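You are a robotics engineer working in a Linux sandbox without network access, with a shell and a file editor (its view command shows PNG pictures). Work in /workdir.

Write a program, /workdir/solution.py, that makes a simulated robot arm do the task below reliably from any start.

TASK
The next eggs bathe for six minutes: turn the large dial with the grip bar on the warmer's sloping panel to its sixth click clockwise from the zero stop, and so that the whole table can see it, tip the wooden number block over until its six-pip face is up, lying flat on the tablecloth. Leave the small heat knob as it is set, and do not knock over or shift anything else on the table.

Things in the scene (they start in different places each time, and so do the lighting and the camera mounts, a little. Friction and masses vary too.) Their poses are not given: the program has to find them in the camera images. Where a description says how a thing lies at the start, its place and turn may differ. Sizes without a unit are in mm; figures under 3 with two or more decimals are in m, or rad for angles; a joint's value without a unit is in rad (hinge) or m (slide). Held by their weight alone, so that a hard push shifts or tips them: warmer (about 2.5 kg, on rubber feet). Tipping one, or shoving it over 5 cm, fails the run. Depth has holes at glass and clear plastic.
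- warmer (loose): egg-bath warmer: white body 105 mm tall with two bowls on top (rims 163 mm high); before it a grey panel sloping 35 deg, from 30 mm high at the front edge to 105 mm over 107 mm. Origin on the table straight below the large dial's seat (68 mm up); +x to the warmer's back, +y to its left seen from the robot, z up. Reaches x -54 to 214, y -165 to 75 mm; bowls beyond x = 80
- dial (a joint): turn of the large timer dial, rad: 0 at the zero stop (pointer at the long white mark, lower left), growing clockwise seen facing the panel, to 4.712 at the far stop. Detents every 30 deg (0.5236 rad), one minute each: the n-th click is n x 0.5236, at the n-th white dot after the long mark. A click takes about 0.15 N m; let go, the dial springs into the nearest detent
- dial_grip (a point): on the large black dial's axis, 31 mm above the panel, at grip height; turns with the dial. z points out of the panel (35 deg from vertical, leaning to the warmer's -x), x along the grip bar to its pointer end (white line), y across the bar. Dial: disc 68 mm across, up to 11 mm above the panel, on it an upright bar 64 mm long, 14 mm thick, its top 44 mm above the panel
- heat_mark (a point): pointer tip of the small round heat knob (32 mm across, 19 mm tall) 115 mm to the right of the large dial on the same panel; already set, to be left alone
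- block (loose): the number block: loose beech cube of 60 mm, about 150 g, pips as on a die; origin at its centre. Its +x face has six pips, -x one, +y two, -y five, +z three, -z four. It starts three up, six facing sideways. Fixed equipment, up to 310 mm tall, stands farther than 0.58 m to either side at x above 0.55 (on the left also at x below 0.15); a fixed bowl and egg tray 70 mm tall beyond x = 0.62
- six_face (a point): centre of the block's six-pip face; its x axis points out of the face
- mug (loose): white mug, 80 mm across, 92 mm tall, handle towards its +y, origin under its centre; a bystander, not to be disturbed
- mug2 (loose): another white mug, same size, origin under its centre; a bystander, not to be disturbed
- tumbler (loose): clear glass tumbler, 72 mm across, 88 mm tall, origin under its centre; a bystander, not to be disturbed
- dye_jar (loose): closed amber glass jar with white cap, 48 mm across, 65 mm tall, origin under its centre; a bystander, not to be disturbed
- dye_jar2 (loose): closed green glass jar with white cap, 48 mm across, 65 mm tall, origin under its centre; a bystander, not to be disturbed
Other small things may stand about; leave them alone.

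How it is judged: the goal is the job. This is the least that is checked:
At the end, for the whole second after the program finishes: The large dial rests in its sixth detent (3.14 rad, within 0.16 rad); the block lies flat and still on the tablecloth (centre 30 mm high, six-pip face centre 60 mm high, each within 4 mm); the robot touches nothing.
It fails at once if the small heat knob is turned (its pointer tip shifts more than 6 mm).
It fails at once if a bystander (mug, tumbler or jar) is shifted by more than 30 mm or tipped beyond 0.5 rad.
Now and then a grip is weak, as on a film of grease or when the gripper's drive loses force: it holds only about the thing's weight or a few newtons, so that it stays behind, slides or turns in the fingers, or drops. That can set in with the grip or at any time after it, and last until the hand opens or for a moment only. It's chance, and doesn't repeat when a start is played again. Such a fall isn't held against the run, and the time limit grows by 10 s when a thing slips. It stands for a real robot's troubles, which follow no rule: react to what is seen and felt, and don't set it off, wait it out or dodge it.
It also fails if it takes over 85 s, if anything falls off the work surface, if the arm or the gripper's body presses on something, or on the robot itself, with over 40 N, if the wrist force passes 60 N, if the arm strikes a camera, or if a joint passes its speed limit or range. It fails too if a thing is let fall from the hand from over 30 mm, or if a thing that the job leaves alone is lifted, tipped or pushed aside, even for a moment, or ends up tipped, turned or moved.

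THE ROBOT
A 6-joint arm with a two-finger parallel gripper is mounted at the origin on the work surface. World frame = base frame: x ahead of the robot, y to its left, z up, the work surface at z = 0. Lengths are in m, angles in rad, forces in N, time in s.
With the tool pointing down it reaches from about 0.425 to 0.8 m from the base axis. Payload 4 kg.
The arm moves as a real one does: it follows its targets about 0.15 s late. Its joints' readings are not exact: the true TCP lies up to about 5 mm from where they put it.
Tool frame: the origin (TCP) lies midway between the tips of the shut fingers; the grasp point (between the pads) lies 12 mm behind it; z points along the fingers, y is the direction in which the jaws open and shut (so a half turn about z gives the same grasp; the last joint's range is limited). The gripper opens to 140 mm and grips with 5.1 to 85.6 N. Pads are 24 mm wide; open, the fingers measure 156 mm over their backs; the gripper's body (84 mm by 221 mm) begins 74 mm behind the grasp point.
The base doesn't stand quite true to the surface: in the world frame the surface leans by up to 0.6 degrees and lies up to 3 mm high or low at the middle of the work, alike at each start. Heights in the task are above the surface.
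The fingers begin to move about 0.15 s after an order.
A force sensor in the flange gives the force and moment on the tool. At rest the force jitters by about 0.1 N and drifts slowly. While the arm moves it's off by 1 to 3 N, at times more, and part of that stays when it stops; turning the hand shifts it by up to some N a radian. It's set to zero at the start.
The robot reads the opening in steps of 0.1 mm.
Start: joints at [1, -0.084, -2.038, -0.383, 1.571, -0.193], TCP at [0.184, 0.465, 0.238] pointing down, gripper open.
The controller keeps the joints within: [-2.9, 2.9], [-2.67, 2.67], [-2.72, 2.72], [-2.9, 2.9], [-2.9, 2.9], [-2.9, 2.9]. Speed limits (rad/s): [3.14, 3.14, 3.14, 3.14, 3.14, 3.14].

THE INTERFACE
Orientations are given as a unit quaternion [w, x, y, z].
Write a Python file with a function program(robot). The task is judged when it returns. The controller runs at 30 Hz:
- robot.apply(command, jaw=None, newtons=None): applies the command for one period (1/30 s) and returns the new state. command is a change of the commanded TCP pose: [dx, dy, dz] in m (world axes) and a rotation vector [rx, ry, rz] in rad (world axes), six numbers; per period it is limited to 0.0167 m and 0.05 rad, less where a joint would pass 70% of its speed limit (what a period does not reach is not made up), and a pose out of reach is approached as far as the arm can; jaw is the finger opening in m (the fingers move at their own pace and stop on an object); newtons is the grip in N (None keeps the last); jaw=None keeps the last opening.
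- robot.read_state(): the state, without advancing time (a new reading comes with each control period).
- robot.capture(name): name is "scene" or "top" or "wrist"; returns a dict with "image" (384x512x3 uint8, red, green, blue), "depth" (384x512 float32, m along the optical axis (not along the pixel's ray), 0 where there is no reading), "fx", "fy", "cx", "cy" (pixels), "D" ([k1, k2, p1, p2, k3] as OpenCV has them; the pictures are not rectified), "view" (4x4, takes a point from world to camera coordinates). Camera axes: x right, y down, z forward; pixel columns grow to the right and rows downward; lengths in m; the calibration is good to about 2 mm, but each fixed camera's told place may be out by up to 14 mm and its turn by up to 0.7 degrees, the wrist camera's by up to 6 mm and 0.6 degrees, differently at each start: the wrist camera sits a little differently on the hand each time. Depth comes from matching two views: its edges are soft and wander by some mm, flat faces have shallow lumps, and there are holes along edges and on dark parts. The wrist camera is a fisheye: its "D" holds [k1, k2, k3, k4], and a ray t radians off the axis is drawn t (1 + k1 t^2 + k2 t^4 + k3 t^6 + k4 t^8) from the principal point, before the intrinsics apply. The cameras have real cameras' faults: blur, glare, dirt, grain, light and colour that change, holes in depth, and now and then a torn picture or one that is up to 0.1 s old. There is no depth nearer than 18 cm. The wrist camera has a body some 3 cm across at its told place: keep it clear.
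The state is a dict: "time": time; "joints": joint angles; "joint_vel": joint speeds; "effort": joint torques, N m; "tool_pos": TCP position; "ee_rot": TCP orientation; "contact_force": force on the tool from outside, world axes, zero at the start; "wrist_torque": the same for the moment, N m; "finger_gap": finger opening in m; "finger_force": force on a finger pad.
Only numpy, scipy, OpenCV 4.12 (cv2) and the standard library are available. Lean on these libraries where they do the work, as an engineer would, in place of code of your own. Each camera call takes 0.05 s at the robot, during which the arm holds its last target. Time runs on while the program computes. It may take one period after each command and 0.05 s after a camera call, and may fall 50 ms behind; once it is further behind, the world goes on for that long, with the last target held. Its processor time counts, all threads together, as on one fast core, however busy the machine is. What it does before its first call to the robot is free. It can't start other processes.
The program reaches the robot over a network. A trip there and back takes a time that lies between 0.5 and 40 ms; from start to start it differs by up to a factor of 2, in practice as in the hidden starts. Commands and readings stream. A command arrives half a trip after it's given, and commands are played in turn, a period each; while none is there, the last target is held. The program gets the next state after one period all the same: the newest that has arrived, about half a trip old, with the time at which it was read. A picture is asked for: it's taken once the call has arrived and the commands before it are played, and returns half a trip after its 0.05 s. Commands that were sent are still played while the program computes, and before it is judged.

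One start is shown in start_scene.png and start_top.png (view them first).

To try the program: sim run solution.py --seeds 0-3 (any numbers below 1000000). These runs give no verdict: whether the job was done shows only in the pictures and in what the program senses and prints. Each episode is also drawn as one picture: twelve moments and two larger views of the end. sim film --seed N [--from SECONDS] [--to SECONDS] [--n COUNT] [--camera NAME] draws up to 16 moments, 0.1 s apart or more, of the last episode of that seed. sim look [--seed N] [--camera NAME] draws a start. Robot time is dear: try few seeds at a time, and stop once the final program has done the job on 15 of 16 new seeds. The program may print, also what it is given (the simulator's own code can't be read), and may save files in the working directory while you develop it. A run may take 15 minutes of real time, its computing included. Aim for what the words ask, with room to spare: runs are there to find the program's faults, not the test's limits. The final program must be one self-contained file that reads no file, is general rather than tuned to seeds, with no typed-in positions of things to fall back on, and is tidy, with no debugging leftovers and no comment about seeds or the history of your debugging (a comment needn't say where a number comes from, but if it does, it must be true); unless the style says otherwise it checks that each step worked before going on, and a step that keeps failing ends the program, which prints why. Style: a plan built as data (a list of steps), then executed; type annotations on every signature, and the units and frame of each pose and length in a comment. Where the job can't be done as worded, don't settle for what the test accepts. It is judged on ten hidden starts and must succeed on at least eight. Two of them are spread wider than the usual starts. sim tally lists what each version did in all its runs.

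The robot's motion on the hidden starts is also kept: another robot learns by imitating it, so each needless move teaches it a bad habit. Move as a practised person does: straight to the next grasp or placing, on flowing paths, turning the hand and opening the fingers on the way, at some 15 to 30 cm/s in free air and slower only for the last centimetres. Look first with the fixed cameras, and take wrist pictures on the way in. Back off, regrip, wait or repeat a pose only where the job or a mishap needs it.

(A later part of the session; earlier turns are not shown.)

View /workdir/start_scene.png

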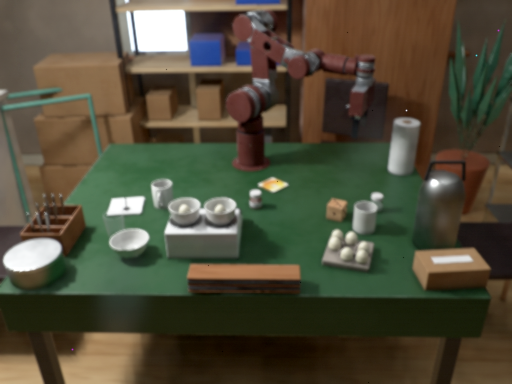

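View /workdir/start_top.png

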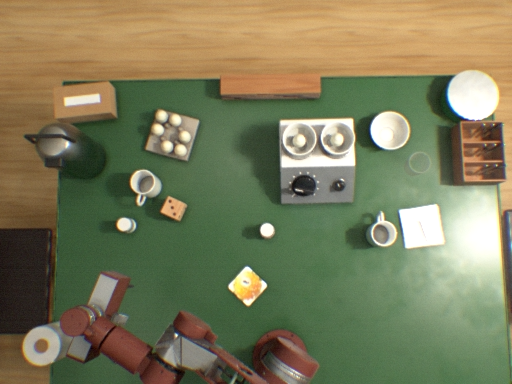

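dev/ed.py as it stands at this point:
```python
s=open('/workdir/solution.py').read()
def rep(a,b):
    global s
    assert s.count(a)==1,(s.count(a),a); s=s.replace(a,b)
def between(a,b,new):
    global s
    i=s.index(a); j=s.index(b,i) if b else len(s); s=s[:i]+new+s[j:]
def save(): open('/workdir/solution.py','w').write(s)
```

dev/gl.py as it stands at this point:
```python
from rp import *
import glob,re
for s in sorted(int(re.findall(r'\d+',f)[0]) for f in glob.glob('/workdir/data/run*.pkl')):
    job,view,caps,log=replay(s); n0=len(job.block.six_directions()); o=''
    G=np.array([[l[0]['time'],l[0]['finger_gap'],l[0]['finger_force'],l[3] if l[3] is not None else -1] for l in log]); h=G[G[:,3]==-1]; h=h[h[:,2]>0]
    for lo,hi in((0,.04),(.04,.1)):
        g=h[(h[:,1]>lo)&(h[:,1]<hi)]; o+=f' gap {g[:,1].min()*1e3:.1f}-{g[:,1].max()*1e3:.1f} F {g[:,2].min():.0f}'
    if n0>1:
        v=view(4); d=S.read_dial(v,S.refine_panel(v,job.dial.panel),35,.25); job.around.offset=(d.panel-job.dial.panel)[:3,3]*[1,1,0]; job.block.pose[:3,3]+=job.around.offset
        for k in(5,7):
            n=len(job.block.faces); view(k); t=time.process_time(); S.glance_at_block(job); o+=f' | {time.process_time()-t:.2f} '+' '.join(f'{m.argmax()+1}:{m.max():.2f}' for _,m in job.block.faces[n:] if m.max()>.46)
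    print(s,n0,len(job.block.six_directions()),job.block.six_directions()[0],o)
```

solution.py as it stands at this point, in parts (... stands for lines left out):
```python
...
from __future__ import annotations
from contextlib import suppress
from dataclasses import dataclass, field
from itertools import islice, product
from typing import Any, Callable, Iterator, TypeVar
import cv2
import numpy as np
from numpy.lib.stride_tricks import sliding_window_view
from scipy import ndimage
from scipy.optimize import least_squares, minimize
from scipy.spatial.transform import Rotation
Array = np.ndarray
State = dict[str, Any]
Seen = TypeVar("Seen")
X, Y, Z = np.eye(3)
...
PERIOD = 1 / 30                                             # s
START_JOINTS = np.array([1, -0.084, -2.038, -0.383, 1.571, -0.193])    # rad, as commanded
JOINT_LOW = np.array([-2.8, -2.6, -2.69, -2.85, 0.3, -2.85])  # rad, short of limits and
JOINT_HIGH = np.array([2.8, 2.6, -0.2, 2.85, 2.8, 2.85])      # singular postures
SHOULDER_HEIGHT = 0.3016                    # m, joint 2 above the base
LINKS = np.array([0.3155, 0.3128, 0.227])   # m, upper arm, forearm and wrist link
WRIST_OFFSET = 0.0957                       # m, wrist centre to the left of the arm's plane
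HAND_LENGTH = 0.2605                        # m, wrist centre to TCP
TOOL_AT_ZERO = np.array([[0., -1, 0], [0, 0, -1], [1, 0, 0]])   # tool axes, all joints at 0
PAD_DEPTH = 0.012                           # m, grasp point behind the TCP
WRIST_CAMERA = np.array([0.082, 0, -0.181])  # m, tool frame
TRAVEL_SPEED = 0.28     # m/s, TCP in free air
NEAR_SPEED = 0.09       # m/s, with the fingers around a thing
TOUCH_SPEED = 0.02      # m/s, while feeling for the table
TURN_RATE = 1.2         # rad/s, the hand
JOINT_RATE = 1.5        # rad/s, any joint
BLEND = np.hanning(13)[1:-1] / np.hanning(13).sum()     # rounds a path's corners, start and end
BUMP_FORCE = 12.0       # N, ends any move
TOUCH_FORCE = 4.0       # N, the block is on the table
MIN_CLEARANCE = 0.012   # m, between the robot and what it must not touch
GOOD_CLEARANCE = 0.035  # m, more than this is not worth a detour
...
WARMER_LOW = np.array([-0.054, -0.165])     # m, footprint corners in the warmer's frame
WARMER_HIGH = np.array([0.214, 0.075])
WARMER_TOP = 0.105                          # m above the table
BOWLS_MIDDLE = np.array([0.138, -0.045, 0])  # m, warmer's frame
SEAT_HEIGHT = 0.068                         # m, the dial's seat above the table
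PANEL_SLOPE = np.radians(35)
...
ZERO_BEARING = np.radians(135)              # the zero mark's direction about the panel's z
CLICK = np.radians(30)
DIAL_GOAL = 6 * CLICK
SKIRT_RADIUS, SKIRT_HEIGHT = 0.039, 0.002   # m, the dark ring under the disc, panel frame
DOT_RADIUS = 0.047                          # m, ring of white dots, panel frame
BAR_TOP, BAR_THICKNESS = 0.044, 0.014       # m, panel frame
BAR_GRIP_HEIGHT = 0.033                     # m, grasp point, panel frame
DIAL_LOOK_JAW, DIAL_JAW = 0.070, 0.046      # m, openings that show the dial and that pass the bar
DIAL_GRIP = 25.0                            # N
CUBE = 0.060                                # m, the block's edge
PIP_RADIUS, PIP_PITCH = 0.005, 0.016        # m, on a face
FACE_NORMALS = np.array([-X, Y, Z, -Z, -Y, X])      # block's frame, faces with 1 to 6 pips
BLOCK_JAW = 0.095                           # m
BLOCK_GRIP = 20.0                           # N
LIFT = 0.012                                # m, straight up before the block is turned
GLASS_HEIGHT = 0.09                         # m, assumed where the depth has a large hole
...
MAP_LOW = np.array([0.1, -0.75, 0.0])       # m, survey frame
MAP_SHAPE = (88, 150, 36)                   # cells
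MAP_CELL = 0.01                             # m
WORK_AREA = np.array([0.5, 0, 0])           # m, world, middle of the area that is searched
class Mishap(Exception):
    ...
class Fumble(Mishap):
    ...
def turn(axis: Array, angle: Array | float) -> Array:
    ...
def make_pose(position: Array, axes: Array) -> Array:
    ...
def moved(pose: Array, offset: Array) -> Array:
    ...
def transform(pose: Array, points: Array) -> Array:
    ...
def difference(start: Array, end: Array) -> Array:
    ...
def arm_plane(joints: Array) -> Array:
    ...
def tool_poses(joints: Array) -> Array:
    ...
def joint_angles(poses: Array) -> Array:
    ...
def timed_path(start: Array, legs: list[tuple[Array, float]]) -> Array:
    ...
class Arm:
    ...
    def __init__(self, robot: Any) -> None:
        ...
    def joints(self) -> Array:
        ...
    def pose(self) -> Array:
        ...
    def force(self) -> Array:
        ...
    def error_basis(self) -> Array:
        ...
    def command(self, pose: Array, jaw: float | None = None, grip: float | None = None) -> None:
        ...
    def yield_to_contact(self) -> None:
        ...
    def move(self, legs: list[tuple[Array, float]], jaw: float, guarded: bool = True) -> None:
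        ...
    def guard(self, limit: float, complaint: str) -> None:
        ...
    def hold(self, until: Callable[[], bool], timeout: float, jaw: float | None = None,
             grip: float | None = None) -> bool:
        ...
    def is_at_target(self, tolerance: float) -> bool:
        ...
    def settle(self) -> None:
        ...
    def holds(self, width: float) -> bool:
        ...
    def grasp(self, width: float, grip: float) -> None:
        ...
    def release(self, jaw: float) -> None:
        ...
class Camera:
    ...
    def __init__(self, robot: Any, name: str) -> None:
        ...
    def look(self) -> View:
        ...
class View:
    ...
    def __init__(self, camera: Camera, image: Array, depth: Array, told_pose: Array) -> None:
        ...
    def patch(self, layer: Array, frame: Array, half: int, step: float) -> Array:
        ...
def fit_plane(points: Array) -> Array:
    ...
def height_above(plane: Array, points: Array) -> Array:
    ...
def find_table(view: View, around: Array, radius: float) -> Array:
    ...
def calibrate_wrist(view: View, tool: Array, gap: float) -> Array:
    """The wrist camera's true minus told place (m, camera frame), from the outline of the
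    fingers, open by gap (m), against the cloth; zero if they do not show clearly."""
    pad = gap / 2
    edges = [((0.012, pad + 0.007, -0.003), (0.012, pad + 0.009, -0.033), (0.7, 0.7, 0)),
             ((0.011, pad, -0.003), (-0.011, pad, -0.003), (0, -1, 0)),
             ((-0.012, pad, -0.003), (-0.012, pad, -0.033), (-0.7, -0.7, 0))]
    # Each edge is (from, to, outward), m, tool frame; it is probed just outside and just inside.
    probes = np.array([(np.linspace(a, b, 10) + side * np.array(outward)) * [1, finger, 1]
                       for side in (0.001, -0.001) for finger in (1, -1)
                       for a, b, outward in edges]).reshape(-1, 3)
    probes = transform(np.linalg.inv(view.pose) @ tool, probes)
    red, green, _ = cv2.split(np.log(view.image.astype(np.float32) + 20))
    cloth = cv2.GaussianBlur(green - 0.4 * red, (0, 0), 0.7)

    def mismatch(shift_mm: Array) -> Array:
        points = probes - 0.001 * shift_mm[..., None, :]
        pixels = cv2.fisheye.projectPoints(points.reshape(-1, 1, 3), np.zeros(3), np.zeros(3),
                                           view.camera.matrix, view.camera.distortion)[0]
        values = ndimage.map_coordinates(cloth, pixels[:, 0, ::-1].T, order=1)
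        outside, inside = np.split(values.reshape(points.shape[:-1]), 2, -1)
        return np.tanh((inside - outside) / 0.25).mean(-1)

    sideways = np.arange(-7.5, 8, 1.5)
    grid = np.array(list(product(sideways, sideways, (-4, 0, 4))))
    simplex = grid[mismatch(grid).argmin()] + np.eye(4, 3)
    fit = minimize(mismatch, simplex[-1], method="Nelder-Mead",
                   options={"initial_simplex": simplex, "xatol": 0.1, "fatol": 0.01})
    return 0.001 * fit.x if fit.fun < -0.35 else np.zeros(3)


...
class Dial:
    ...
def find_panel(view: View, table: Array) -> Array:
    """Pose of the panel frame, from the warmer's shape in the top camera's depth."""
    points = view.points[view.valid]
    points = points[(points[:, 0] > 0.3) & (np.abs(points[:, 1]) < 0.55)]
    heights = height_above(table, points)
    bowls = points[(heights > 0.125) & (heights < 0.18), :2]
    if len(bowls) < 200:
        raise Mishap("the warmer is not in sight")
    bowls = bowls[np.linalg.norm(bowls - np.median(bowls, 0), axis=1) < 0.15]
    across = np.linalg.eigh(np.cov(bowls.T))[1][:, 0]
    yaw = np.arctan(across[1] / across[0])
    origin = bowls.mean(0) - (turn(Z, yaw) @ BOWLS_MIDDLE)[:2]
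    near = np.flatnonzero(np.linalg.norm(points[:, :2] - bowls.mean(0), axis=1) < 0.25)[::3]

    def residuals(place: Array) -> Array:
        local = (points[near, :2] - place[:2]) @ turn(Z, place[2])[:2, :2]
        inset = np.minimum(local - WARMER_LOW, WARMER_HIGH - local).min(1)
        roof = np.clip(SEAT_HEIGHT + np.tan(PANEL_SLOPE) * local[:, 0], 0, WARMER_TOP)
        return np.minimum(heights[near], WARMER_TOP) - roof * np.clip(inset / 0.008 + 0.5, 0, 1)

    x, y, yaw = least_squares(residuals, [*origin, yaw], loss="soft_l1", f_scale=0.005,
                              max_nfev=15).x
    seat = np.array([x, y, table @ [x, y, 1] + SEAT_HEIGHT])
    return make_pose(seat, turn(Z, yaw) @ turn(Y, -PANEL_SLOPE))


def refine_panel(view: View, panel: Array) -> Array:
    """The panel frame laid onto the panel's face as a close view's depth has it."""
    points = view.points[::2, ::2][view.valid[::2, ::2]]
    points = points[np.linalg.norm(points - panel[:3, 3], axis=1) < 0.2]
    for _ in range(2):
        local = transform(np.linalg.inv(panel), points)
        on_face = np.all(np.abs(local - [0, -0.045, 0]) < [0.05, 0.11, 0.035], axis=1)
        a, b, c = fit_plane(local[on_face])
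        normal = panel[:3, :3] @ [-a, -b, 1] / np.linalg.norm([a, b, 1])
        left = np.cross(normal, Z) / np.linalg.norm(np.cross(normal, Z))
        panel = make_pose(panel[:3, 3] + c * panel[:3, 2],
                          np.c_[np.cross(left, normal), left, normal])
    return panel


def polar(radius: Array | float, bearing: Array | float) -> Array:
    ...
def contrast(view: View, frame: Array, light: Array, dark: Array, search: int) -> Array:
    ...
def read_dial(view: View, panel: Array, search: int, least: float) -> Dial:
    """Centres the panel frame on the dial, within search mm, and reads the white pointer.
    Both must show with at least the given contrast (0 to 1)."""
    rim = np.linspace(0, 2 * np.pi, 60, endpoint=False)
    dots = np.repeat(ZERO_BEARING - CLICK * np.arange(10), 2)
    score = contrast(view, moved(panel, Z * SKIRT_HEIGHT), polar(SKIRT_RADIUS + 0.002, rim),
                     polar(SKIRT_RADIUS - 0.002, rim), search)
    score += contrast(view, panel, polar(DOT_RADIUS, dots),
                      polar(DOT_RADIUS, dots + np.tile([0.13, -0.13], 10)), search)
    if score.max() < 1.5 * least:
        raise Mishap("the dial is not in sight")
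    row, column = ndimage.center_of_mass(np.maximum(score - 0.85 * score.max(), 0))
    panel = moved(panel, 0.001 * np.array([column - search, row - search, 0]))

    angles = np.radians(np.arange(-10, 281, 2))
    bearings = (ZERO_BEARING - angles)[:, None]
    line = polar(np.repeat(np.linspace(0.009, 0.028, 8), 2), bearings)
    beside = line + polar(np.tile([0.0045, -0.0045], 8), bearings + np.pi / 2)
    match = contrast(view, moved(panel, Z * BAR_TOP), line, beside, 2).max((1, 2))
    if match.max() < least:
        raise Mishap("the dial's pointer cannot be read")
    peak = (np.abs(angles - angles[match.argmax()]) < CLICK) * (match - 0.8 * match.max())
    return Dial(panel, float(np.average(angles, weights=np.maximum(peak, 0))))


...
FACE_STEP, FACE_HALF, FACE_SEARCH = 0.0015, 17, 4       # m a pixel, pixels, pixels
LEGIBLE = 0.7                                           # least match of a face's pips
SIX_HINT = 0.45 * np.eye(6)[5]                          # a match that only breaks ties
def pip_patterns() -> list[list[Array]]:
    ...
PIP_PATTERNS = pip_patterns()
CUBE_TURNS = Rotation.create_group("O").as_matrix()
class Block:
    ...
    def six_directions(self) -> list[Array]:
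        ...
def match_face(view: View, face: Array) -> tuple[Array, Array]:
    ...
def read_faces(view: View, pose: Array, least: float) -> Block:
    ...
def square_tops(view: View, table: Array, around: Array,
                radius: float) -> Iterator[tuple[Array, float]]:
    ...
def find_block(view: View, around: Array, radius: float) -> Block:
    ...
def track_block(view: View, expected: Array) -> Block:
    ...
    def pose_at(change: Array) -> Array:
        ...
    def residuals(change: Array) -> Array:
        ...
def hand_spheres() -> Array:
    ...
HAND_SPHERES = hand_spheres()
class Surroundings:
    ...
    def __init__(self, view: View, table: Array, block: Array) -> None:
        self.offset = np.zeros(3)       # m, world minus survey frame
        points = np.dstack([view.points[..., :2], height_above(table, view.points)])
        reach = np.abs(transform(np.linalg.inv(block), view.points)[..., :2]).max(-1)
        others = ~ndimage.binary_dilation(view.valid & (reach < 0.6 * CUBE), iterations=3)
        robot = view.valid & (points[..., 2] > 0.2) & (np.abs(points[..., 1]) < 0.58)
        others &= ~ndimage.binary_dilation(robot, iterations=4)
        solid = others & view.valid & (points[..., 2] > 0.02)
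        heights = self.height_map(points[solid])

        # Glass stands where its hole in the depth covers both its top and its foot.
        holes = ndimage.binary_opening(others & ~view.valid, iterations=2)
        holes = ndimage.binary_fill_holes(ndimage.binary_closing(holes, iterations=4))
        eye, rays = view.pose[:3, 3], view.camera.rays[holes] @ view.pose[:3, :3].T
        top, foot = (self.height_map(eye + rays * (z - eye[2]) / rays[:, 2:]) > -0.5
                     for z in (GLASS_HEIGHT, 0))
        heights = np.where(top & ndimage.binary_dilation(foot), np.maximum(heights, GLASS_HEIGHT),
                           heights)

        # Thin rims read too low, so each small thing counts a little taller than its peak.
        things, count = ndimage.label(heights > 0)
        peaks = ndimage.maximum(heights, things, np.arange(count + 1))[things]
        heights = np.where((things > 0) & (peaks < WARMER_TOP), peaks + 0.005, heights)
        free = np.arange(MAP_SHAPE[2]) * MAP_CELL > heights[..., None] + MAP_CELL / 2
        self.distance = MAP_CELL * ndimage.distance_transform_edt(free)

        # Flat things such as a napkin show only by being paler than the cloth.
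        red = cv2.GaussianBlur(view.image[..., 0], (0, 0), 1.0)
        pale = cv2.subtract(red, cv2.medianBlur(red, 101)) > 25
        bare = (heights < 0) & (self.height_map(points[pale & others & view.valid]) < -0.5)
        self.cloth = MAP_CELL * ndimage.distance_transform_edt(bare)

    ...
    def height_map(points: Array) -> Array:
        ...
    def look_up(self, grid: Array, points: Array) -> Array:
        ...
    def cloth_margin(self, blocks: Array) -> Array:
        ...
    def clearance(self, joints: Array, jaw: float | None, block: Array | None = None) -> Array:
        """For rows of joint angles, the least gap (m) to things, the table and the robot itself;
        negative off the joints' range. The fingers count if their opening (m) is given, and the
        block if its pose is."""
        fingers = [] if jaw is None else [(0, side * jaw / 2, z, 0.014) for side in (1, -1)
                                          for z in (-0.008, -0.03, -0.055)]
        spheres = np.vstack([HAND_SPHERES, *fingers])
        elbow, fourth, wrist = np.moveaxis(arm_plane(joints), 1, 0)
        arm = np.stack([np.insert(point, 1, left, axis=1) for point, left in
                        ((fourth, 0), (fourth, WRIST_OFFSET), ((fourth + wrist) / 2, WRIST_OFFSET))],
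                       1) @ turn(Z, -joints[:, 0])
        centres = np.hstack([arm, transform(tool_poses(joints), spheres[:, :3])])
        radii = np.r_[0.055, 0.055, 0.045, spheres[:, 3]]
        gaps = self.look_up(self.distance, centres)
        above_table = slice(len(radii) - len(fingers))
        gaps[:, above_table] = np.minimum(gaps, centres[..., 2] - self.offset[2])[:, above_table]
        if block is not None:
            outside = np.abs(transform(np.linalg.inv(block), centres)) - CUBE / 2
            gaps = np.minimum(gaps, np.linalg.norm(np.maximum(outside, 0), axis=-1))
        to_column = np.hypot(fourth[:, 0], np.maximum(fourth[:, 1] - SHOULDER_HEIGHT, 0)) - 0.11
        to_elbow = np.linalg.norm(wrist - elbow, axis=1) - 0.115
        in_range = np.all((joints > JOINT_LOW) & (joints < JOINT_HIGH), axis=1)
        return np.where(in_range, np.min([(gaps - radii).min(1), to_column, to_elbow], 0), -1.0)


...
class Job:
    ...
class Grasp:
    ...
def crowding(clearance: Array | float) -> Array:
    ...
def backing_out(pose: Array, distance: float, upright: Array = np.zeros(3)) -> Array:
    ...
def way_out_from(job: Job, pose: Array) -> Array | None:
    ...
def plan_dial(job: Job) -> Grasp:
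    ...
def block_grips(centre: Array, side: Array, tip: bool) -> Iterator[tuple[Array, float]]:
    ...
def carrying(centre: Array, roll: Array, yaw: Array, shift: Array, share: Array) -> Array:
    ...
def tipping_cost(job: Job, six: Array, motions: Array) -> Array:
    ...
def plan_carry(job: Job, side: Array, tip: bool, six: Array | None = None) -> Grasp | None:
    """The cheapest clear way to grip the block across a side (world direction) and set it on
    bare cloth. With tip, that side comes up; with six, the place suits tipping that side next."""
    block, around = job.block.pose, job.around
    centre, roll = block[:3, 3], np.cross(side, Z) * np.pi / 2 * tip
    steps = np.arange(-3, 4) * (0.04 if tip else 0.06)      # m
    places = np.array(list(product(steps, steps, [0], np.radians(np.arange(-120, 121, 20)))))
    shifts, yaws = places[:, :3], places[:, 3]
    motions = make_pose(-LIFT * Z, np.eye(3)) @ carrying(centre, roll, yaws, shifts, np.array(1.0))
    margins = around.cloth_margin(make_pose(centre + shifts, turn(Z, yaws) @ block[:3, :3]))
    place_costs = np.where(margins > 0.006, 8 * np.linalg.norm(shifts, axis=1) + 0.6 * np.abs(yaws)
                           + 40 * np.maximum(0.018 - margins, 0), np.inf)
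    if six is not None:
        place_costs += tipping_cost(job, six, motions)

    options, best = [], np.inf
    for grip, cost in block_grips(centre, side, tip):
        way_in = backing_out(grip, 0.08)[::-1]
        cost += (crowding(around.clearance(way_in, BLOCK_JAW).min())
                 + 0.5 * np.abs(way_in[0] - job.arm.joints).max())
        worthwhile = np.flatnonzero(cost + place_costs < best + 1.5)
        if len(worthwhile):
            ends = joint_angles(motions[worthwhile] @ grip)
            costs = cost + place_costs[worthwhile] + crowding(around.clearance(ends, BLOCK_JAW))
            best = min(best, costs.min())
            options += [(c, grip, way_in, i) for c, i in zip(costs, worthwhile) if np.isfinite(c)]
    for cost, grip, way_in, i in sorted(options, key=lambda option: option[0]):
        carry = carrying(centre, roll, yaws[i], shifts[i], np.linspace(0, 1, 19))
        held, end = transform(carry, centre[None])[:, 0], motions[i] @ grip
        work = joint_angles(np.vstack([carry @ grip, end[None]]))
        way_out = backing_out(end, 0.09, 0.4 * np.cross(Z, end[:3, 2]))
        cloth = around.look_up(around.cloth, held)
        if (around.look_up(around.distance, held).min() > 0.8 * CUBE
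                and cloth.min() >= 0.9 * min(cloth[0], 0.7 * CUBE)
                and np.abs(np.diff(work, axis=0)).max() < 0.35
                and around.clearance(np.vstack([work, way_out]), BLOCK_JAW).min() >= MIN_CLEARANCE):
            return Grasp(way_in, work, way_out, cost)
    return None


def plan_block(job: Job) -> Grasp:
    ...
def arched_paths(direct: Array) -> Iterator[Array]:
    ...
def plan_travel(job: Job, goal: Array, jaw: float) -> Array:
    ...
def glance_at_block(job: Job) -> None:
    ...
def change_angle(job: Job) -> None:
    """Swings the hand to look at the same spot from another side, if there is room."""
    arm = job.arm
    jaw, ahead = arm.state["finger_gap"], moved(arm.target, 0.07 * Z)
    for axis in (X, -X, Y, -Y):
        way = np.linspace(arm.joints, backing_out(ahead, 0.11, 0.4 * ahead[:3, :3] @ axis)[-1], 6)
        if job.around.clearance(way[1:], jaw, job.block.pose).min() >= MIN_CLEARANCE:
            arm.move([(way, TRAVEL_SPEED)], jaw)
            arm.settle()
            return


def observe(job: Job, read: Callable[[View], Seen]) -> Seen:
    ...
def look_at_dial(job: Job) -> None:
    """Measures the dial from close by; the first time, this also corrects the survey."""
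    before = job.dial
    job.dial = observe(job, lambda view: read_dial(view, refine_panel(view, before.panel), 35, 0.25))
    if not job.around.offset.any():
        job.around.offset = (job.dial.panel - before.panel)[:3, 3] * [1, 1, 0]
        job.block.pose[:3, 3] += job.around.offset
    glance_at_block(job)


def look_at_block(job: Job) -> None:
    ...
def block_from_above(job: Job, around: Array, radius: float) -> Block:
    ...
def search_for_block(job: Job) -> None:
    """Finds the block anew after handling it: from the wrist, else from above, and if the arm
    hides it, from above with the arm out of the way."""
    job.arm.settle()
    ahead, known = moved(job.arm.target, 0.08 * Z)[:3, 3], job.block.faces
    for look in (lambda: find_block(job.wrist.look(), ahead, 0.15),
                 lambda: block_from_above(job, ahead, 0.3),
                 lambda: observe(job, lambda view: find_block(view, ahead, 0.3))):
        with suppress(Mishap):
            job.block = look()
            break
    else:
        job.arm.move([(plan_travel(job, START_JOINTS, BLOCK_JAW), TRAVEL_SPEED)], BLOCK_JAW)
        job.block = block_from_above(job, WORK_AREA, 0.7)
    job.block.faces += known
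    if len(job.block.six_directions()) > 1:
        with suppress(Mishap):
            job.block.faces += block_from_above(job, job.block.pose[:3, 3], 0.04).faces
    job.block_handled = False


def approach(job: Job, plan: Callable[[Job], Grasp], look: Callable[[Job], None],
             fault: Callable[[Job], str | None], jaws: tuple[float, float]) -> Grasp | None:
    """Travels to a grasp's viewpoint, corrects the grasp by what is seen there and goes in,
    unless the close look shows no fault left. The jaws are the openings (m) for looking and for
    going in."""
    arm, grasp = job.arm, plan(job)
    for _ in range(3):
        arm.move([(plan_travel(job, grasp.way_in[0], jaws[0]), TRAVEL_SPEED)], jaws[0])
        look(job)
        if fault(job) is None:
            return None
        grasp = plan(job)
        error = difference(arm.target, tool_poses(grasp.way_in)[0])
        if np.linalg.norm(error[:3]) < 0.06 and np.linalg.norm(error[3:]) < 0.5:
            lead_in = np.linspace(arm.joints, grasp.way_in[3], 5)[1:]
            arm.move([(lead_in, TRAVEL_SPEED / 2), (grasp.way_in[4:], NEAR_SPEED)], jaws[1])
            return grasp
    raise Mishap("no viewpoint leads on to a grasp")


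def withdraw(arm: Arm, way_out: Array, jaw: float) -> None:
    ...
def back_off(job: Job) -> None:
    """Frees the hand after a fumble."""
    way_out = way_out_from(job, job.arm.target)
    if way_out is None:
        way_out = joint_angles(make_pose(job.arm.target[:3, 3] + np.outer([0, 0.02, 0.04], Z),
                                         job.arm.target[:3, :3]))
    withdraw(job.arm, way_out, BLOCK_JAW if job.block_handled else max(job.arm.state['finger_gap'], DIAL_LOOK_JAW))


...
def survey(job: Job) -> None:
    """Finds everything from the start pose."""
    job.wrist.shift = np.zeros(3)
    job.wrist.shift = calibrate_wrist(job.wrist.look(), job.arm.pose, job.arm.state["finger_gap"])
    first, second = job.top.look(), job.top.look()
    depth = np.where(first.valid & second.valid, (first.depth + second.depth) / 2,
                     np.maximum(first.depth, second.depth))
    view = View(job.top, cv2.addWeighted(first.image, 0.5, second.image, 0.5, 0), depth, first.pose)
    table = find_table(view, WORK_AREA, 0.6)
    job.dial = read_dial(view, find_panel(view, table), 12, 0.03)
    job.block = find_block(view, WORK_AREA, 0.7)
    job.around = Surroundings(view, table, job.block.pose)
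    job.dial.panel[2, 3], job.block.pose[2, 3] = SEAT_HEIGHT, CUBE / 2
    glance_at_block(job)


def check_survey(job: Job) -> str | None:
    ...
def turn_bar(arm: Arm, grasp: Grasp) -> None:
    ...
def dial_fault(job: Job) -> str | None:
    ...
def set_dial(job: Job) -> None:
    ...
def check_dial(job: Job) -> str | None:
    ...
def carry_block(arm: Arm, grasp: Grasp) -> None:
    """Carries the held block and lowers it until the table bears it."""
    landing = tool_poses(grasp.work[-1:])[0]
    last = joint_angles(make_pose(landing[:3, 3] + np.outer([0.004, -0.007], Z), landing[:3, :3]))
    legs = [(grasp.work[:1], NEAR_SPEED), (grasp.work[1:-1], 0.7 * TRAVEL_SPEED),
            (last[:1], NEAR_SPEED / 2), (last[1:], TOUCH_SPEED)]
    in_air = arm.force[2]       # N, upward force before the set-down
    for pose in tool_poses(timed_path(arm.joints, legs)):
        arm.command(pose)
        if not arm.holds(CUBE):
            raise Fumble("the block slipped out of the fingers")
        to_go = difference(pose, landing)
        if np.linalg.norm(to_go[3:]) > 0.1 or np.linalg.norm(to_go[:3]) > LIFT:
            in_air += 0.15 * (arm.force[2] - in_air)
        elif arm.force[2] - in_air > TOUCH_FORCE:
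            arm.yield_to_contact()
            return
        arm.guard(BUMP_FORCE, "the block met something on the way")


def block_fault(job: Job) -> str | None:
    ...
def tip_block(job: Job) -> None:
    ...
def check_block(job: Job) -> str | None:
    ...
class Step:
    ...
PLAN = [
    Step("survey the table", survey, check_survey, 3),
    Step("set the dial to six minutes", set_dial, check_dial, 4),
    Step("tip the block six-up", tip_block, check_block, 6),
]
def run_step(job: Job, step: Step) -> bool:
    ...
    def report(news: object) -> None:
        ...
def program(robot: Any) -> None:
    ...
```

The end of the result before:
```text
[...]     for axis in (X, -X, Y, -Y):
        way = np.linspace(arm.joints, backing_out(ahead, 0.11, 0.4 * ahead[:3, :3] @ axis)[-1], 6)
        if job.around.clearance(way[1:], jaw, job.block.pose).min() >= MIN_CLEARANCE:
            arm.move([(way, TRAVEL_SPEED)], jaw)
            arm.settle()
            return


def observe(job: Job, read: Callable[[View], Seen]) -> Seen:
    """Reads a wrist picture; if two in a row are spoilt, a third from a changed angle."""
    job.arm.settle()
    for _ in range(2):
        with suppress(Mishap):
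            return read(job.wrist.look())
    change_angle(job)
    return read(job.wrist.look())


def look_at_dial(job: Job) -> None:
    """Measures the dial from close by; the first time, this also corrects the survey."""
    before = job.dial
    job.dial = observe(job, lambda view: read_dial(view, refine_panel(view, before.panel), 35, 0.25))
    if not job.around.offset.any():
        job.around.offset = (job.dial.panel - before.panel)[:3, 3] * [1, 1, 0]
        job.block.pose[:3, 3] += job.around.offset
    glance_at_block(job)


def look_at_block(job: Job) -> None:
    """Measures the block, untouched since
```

```bash
cd /workdir; cat > dev/e9.py <<'E'
from ed import *
rep("""        a, b, c = fit_plane(local[on_face])
""","""        a, b, c = fit_plane(local[on_face])
        if np.hypot(a, b) > 0.2:
            raise Mishap("the panel does not slope as it should")
""")
rep("""        on_face = np.all(np.abs(local - [0, -0.045, 0]) < [0.05, 0.11, 0.035], axis=1)
""","""        middle, reach = [0, -0.045, 0], [0.05, 0.11, 0.035]     # m, panel frame
        on_face = np.all(np.abs(local - middle) < reach, axis=1)
""")
rep("""        arm = np.stack([np.insert(point, 1, left, axis=1) for point, left in
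                        ((fourth, 0), (fourth, WRIST_OFFSET), ((fourth + wrist) / 2, WRIST_OFFSET))],
                       1) @ turn(Z, -joints[:, 0])
""","""        housings = ((fourth, 0), (fourth, WRIST_OFFSET), ((fourth + wrist) / 2, WRIST_OFFSET))
        arm = np.stack([np.insert(point, 1, left, axis=1) for point, left in housings], 1)
        arm = arm @ turn(Z, -joints[:, 0])      # m, world
""")
rep("radii = np.r_[0.055, 0.055, 0.045, spheres[:, 3]]","radii = np.r_[0.055, 0.055, 0.045, spheres[:, 3]]       # m")
rep("        to_column = np.hypot","        # The robot against itself, less the two parts' radii (m).\n        to_column = np.hypot")
rep("        spheres = np.vstack([HAND_SPHERES, *fingers])","        spheres = np.vstack([HAND_SPHERES, *fingers])           # m, tool frame")
rep("""    job.dial = observe(job, lambda view: read_dial(view, refine_panel(view, before.panel), 35, 0.25))
""","""    job.dial = observe(job, lambda view: read_dial(view, refine_panel(view, before.panel),
                                                   search=35, least=0.25))
""")
rep("find_panel(view, table), 12, 0.03)","find_panel(view, table), search=12, least=0.03)")
rep("""    withdraw(job.arm, way_out, BLOCK_JAW if job.block_handled else max(job.arm.state['finger_gap'], DIAL_LOOK_JAW))
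""","""    jaw = BLOCK_JAW if job.block_handled else DIAL_LOOK_JAW
    withdraw(job.arm, way_out, max(jaw, job.arm.state["finger_gap"]))
""")
rep("    line = polar(np.repeat(np.linspace(0.009, 0.028, 8), 2), bearings)","    line = polar(np.repeat(np.linspace(0.009, 0.028, 8), 2), bearings)     # m, panel frame")
rep("    half = 55\n","    half = 55       # mm, one to a pixel\n")
rep("    bowls = points[(heights > 0.125) & (heights < 0.18), :2]","    bowls = points[(heights > 0.125) & (heights < 0.18), :2]       # m, world")
rep("    heights = height_above(table, points)\n    bowls","    heights = height_above(table, points)                          # m above the table\n    bowls")
rep("        points = np.dstack([view.points[..., :2], height_above(table, view.points)])\n","        # Pixels' points in the survey frame (m), without the block and the robot.\n        points = np.dstack([view.points[..., :2], height_above(table, view.points)])\n")
rep("    shifts, yaws = places[:, :3], places[:, 3]","    shifts, yaws = places[:, :3], places[:, 3]              # m and rad, world axes")
rep("    last = joint_angles(make_pose(landing[:3, 3] + np.outer([0.004, -0.007], Z), landing[:3, :3]))","    feeling = np.outer([0.004, -0.007], Z)      # m, world: from just above it to just below\n    last = joint_angles(make_pose(landing[:3, 3] + feeling, landing[:3, :3]))")
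rep("    ahead, known = moved(job.arm.target, 0.08 * Z)[:3, 3], job.block.faces\n","    ahead = moved(job.arm.target, 0.08 * Z)[:3, 3]      # m, world, where the hand has just been\n    known = job.block.faces\n")
rep("    jaw, ahead = arm.state[\"finger_gap\"], moved(arm.target, 0.07 * Z)\n","    jaw = arm.state[\"finger_gap\"]\n    ahead = moved(arm.target, 0.07 * Z)     # TCP pose at the spot\n")
rep("        error = difference(arm.target, tool_poses(grasp.way_in)[0])","        error = difference(arm.target, tool_poses(grasp.way_in)[0])     # m and rad, world axes")
rep("    sideways = np.arange(-7.5, 8, 1.5)","    sideways = np.arange(-7.5, 8, 1.5)      # mm, camera frame")
rep("""        way_out = joint_angles(make_pose(job.arm.target[:3, 3] + np.outer([0, 0.02, 0.04], Z),
                                         job.arm.target[:3, :3]))""","""        rise = np.outer([0, 0.02, 0.04], Z)     # m, world axes
        way_out = joint_angles(make_pose(rise, np.eye(3)) @ job.arm.target)""")
save()
E
(cd dev; python3 e9.py); awk 'length>100{print FILENAME": "FNR}' solution.py; python3 dev/gl.py | cut -c1-30 | tr '\n' ';'; sed -n '1005,1170p' solution.py; sim run solution.py --seeds 200-207 | tee dev/final1.txt | grep -v "printed\|survey the table: done"
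```

```text
0 2 1 [-0.208  0.978  0.   ]  ;1 2 1 [0.259 0.966 0.   ]  gap;2 2 1 [0.407 0.914 0.   ]  gap;3 2 1 [0.5   0.866 0.   ]  gap;4 2 1 [0.777 0.629 0.   ]  gap;6 1 1 [0.309 0.951 0.   ]  gap;7 2 1 [-0.358  0.934  0.   ]  ;8 1 1 [0.156 0.988 0.   ]  gap;9 1 1 [-0.669  0.743  0.   ]  ;11 1 1 [0.588 0.809 0.   ]  ga;12 2 1 [0.777 0.629 0.   ]  ga;13 2 1 [0.809 0.588 0.   ]  ga;14 1 1 [-0.309  0.951  0.   ] ;100 1 1 [-0.707  0.707  0.   ];101 2 1 [0.052 0.999 0.   ]  g;102 2 2 [ 0.156 -0.988  0.   ];103 1 1 [-0.052  0.999  0.   ];104 1 1 [0.156 0.988 0.   ]  g;105 2 1 [0.156 0.988 0.   ]  g;106 1 1 [0.358 0.934 0.   ]  g;107 2 1 [-0.588  0.809  0.   ];    arm.move([((way_out + offset)[1:], 0.7 * TRAVEL_SPEED)], jaw, guarded=False)


def back_off(job: Job) -> None:
    """Frees the hand after a fumble."""
    way_out = way_out_from(job, job.arm.target)
    if way_out is None:
        rise = np.outer([0, 0.02, 0.04], Z)     # m, world axes
        way_out = joint_angles(make_pose(rise, np.eye(3)) @ job.arm.target)
    jaw = BLOCK_JAW if job.block_handled else DIAL_LOOK_JAW
    withdraw(job.arm, way_out, max(jaw, job.arm.state["finger_gap"]))


# ================================================================== the steps
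def survey(job: Job) -> None:
    """Finds everything from the start pose."""
    job.wrist.shift = np.zeros(3)
    job.wrist.shift = calibrate_wrist(job.wrist.look(), job.arm.pose, job.arm.state["finger_gap"])
    first, second = job.top.look(), job.top.look()
    depth = np.where(first.valid & second.valid, (first.depth + second.depth) / 2,
                     np.maximum(first.depth, second.depth))
    view = View(job.top, cv2.addWeighted(first.image, 0.5, second.image, 0.5, 0), depth, first.pose)
    table = find_table(view, WORK_AREA, 0.6)
    job.dial = read_dial(view, find_panel(view, table), search=12, least=0.03)
    job.block = find_block(view, WORK_AREA, 0.7)
    job.around = Surroundings(view, table, job.block.pose)
    job.dial.panel[2, 3], job.block.pose[2, 3] = SEAT_HEIGHT, CUBE / 2
    glance_at_block(job)


def check_survey(job: Job) -> str | None:
    """What is implausible in the survey, if anything."""
    for name, pose in (("dial", job.dial.panel), ("block", job.block.pose)):
        if not 0.33 < np.linalg.norm(pose[:2, 3]) < 0.88:       # m from the base's axis
            return f"the {name} seems to be out of reach"
    return None


def turn_bar(arm: Arm, grasp: Grasp) -> None:
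    """Turns the held bar, giving way to forces so as to find the dial's true axis."""
    give = np.zeros(3)                                  # m, world axes
    softness = np.array([0.0004, 0.0008, 0.0003])       # m/s per N, tool axes
    path = tool_poses(timed_path(arm.joints, [(grasp.work[1:], NEAR_SPEED)]))
    for pose in [*path, *[path[-1]] * 3]:
        push = arm.force @ pose[:3, :3]
        give += pose[:3, :3] @ (softness * (push - np.clip(push, -1.5, 1.5))) * PERIOD
        arm.command(make_pose(pose[:3, 3] + give, pose[:3, :3]))
        arm.guard(2 * BUMP_FORCE, "the dial binds")


def dial_fault(job: Job) -> str | None:
    """What is wrong with the dial as last seen, if anything."""
    if abs(job.dial.angle - DIAL_GOAL) > 0.25 * CLICK:
        return f"the dial stands at click {job.dial.angle / CLICK:.1f}"
    return None


def set_dial(job: Job) -> None:
    """Grips the bar, turns it towards the sixth click and lets go."""
    grasp = approach(job, plan_dial, look_at_dial, dial_fault, (DIAL_LOOK_JAW, DIAL_JAW))
    if grasp is not None:
        job.arm.grasp(BAR_THICKNESS, DIAL_GRIP)
        turn_bar(job.arm, grasp)
        withdraw(job.arm, grasp.way_out, DIAL_LOOK_JAW)


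def check_dial(job: Job) -> str | None:
    """Reads the dial again."""
    look_at_dial(job)
    return dial_fault(job)


def carry_block(arm: Arm, grasp: Grasp) -> None:
    """Carries the held block and lowers it until the table bears it."""
    landing = tool_poses(grasp.work[-1:])[0]
    feeling = np.outer([0.004, -0.007], Z)      # m, world: from just above it to just below
    last = joint_angles(make_pose(landing[:3, 3] + feeling, landing[:3, :3]))
    legs = [(grasp.work[:1], NEAR_SPEED), (grasp.work[1:-1], 0.7 * TRAVEL_SPEED),
            (last[:1], NEAR_SPEED / 2), (last[1:], TOUCH_SPEED)]
    in_air = arm.force[2]       # N, upward force before the set-down
    for pose in tool_poses(timed_path(arm.joints, legs)):
        arm.command(pose)
        if not arm.holds(CUBE):
            raise Fumble("the block slipped out of the fingers")
        to_go = difference(pose, landing)
        if np.linalg.norm(to_go[3:]) > 0.1 or np.linalg.norm(to_go[:3]) > LIFT:
            in_air += 0.15 * (arm.force[2] - in_air)
        elif arm.force[2] - in_air > TOUCH_FORCE:
            arm.yield_to_contact()
            return
        arm.guard(BUMP_FORCE, "the block met something on the way")


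def block_fault(job: Job) -> str | None:
    """What is wrong with the block as last seen, if anything."""
    if any(six[2] < 0.5 for six in job.block.six_directions()):
        return "the six is not up"
    if job.around.cloth_margin(job.block.pose) < 0.002:
        return "the block is not on bare cloth"
    return None


def tip_block(job: Job) -> None:
    """Grips the block, rolls it a quarter turn, sets it down and lets go."""
    if job.block_handled:       # its whereabouts are unknown: the check has to find it first
        return
    grasp = approach(job, plan_block, look_at_block, block_fault, (BLOCK_JAW, BLOCK_JAW))
    if grasp is not None:
        start, end = tool_poses(grasp.work[[0, -1]])[:, :3, :3]
        six = end @ start.T @ job.block.six_directions()[0]
        job.block_handled, job.block.faces = True, []
        job.arm.grasp(CUBE, BLOCK_GRIP)
        carry_block(job.arm, grasp)
        if six[2] < 0.5:        # a weak hint for the next grasp; a six on top has to be seen
            job.block.faces = [(six, SIX_HINT)]
        withdraw(job.arm, grasp.way_out, BLOCK_JAW)


def check_block(job: Job) -> str | None:
    """Looks how the block lies now."""
    search_for_block(job)
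    return block_fault(job)


@dataclass(frozen=True)
class Step:
    name: str
    action: Callable[[Job], None]
    check: Callable[[Job], str | None]      # what is still wrong after the action, if anything
    tries: int


PLAN = [
    Step("survey the table", survey, check_survey, 3),
    Step("set the dial to six minutes", set_dial, check_dial, 4),
    Step("tip the block six-up", tip_block, check_block, 6),
]


def run_step(job: Job, step: Step) -> bool:
    """Tries a step until its check passes, and prints what went wrong each time it does not."""
    def report(news: object) -> None:
        print(f"{job.arm.state['time']:.1f} s, {step.name}: {news}")

    for _ in range(step.tries):
        try:
            try:
                step.action(job)
            except Fumble as fumble:
                report(fumble)
                back_off(job)
            fault = step.check(job)
        except Mishap as mishap:
            fault = str(mishap)
        report(fault or "done")
        if fault is None:
            return True
    return False


def program(robot: Any) -> None:
    """Executes the plan."""
    job = Job(Arm(robot), Camera(robot, "top"), Camera(robot, "wrist"))
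    for step in PLAN:
        if not run_step(job, step):
            print(f"Stopped: could not {step.name} in {step.tries} tries.")
seed 200: ran (17.42 s, 0.18 s of it while the program computed)
  peaks (forces smoothed over 0.04 s; joint_speed as a share of its limit): {'wrist_N': 6.56, 'joint_speed': 0.48}
    8.3 s, set the dial to six minutes: done
    16.1 s, tip the block six-up: done
seed 201: ran (17.41 s, 0.18 s of it while the program computed)
  peaks (forces smoothed over 0.04 s; joint_speed as a share of its limit): {'wrist_N': 9.31, 'joint_speed': 0.5}
    8.1 s, set the dial to six minutes: done
    16.1 s, tip the block six-up: done
seed 202: ran (22.87 s, 0.49 s of it while the program computed)
  peaks (forces smoothed over 0.04 s; joint_speed as a share of its limit): {'wrist_N': 24.89, 'joint_speed': 0.48}
    8.8 s, set the dial to six minutes: done
    13.6 s, tip the block six-up: the block met something on the way
    14.6 s, tip the block six-up: the six is not up
    21.5 s, tip the block six-up: done
seed 203: ran (17.22 s, 0.19 s of it while the program computed)
  peaks (forces smoothed over 0.04 s; joint_speed as a share of its limit): {'wrist_N': 7.02, 'joint_speed': 0.48}
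    8.4 s, set the dial to six minutes: done
    15.9 s, tip the block six-up: done
seed 204: ran (16.92 s, 0.23 s of it while the program computed)
  peaks (forces smoothed over 0.04 s; joint_speed as a share of its limit): {'wrist_N': 5.75, 'joint_speed': 0.48}
    7.5 s, set the dial to six minutes: done
    15.6 s, tip the block six-up: done
seed 205: ran (18.07 s, 0.17 s of it while the program computed)
  peaks (forces smoothed over 0.04 s; joint_speed as a share of its limit): {'wrist_N': 8.82, 'joint_speed': 0.48}
    8.9 s, set the dial to six minutes: done
    16.7 s, tip the block six-up: done
seed 206: ran (16.98 s, 0.12 s of it while the program computed)
  peaks (forces smoothed over 0.04 s; joint_speed as a share of its limit): {'wrist_N': 7.63, 'joint_speed': 0.48}
    7.7 s, set the dial to six minutes: done
    15.6 s, tip the block six-up: done
seed 207: ran (16.37 s, 0.17 s of it while the program computed)
  peaks (forces smoothed over 0.04 s; joint_speed as a share of its limit): {'wrist_N': 6.74, 'joint_speed': 0.47}
    7.9 s, set the dial to six minutes: done
    15.0 s, tip the block six-up: done
seed 200 drawn, picture: /workdir/pics/film_49_200.png
seed 201 drawn, picture: /workdir/pics/film_49_201.png
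seed 202 drawn, picture: /workdir/pics/film_49_202.png
seed 203 drawn, picture: /workdir/pics/film_49_203.png
seed 204 drawn, picture: /workdir/pics/film_49_204.png
seed 205 drawn, picture: /workdir/pics/film_49_205.png
seed 206 drawn, picture: /workdir/pics/film_49_206.png
seed 207 drawn, picture: /workdir/pics/film_49_207.png
8 run
```

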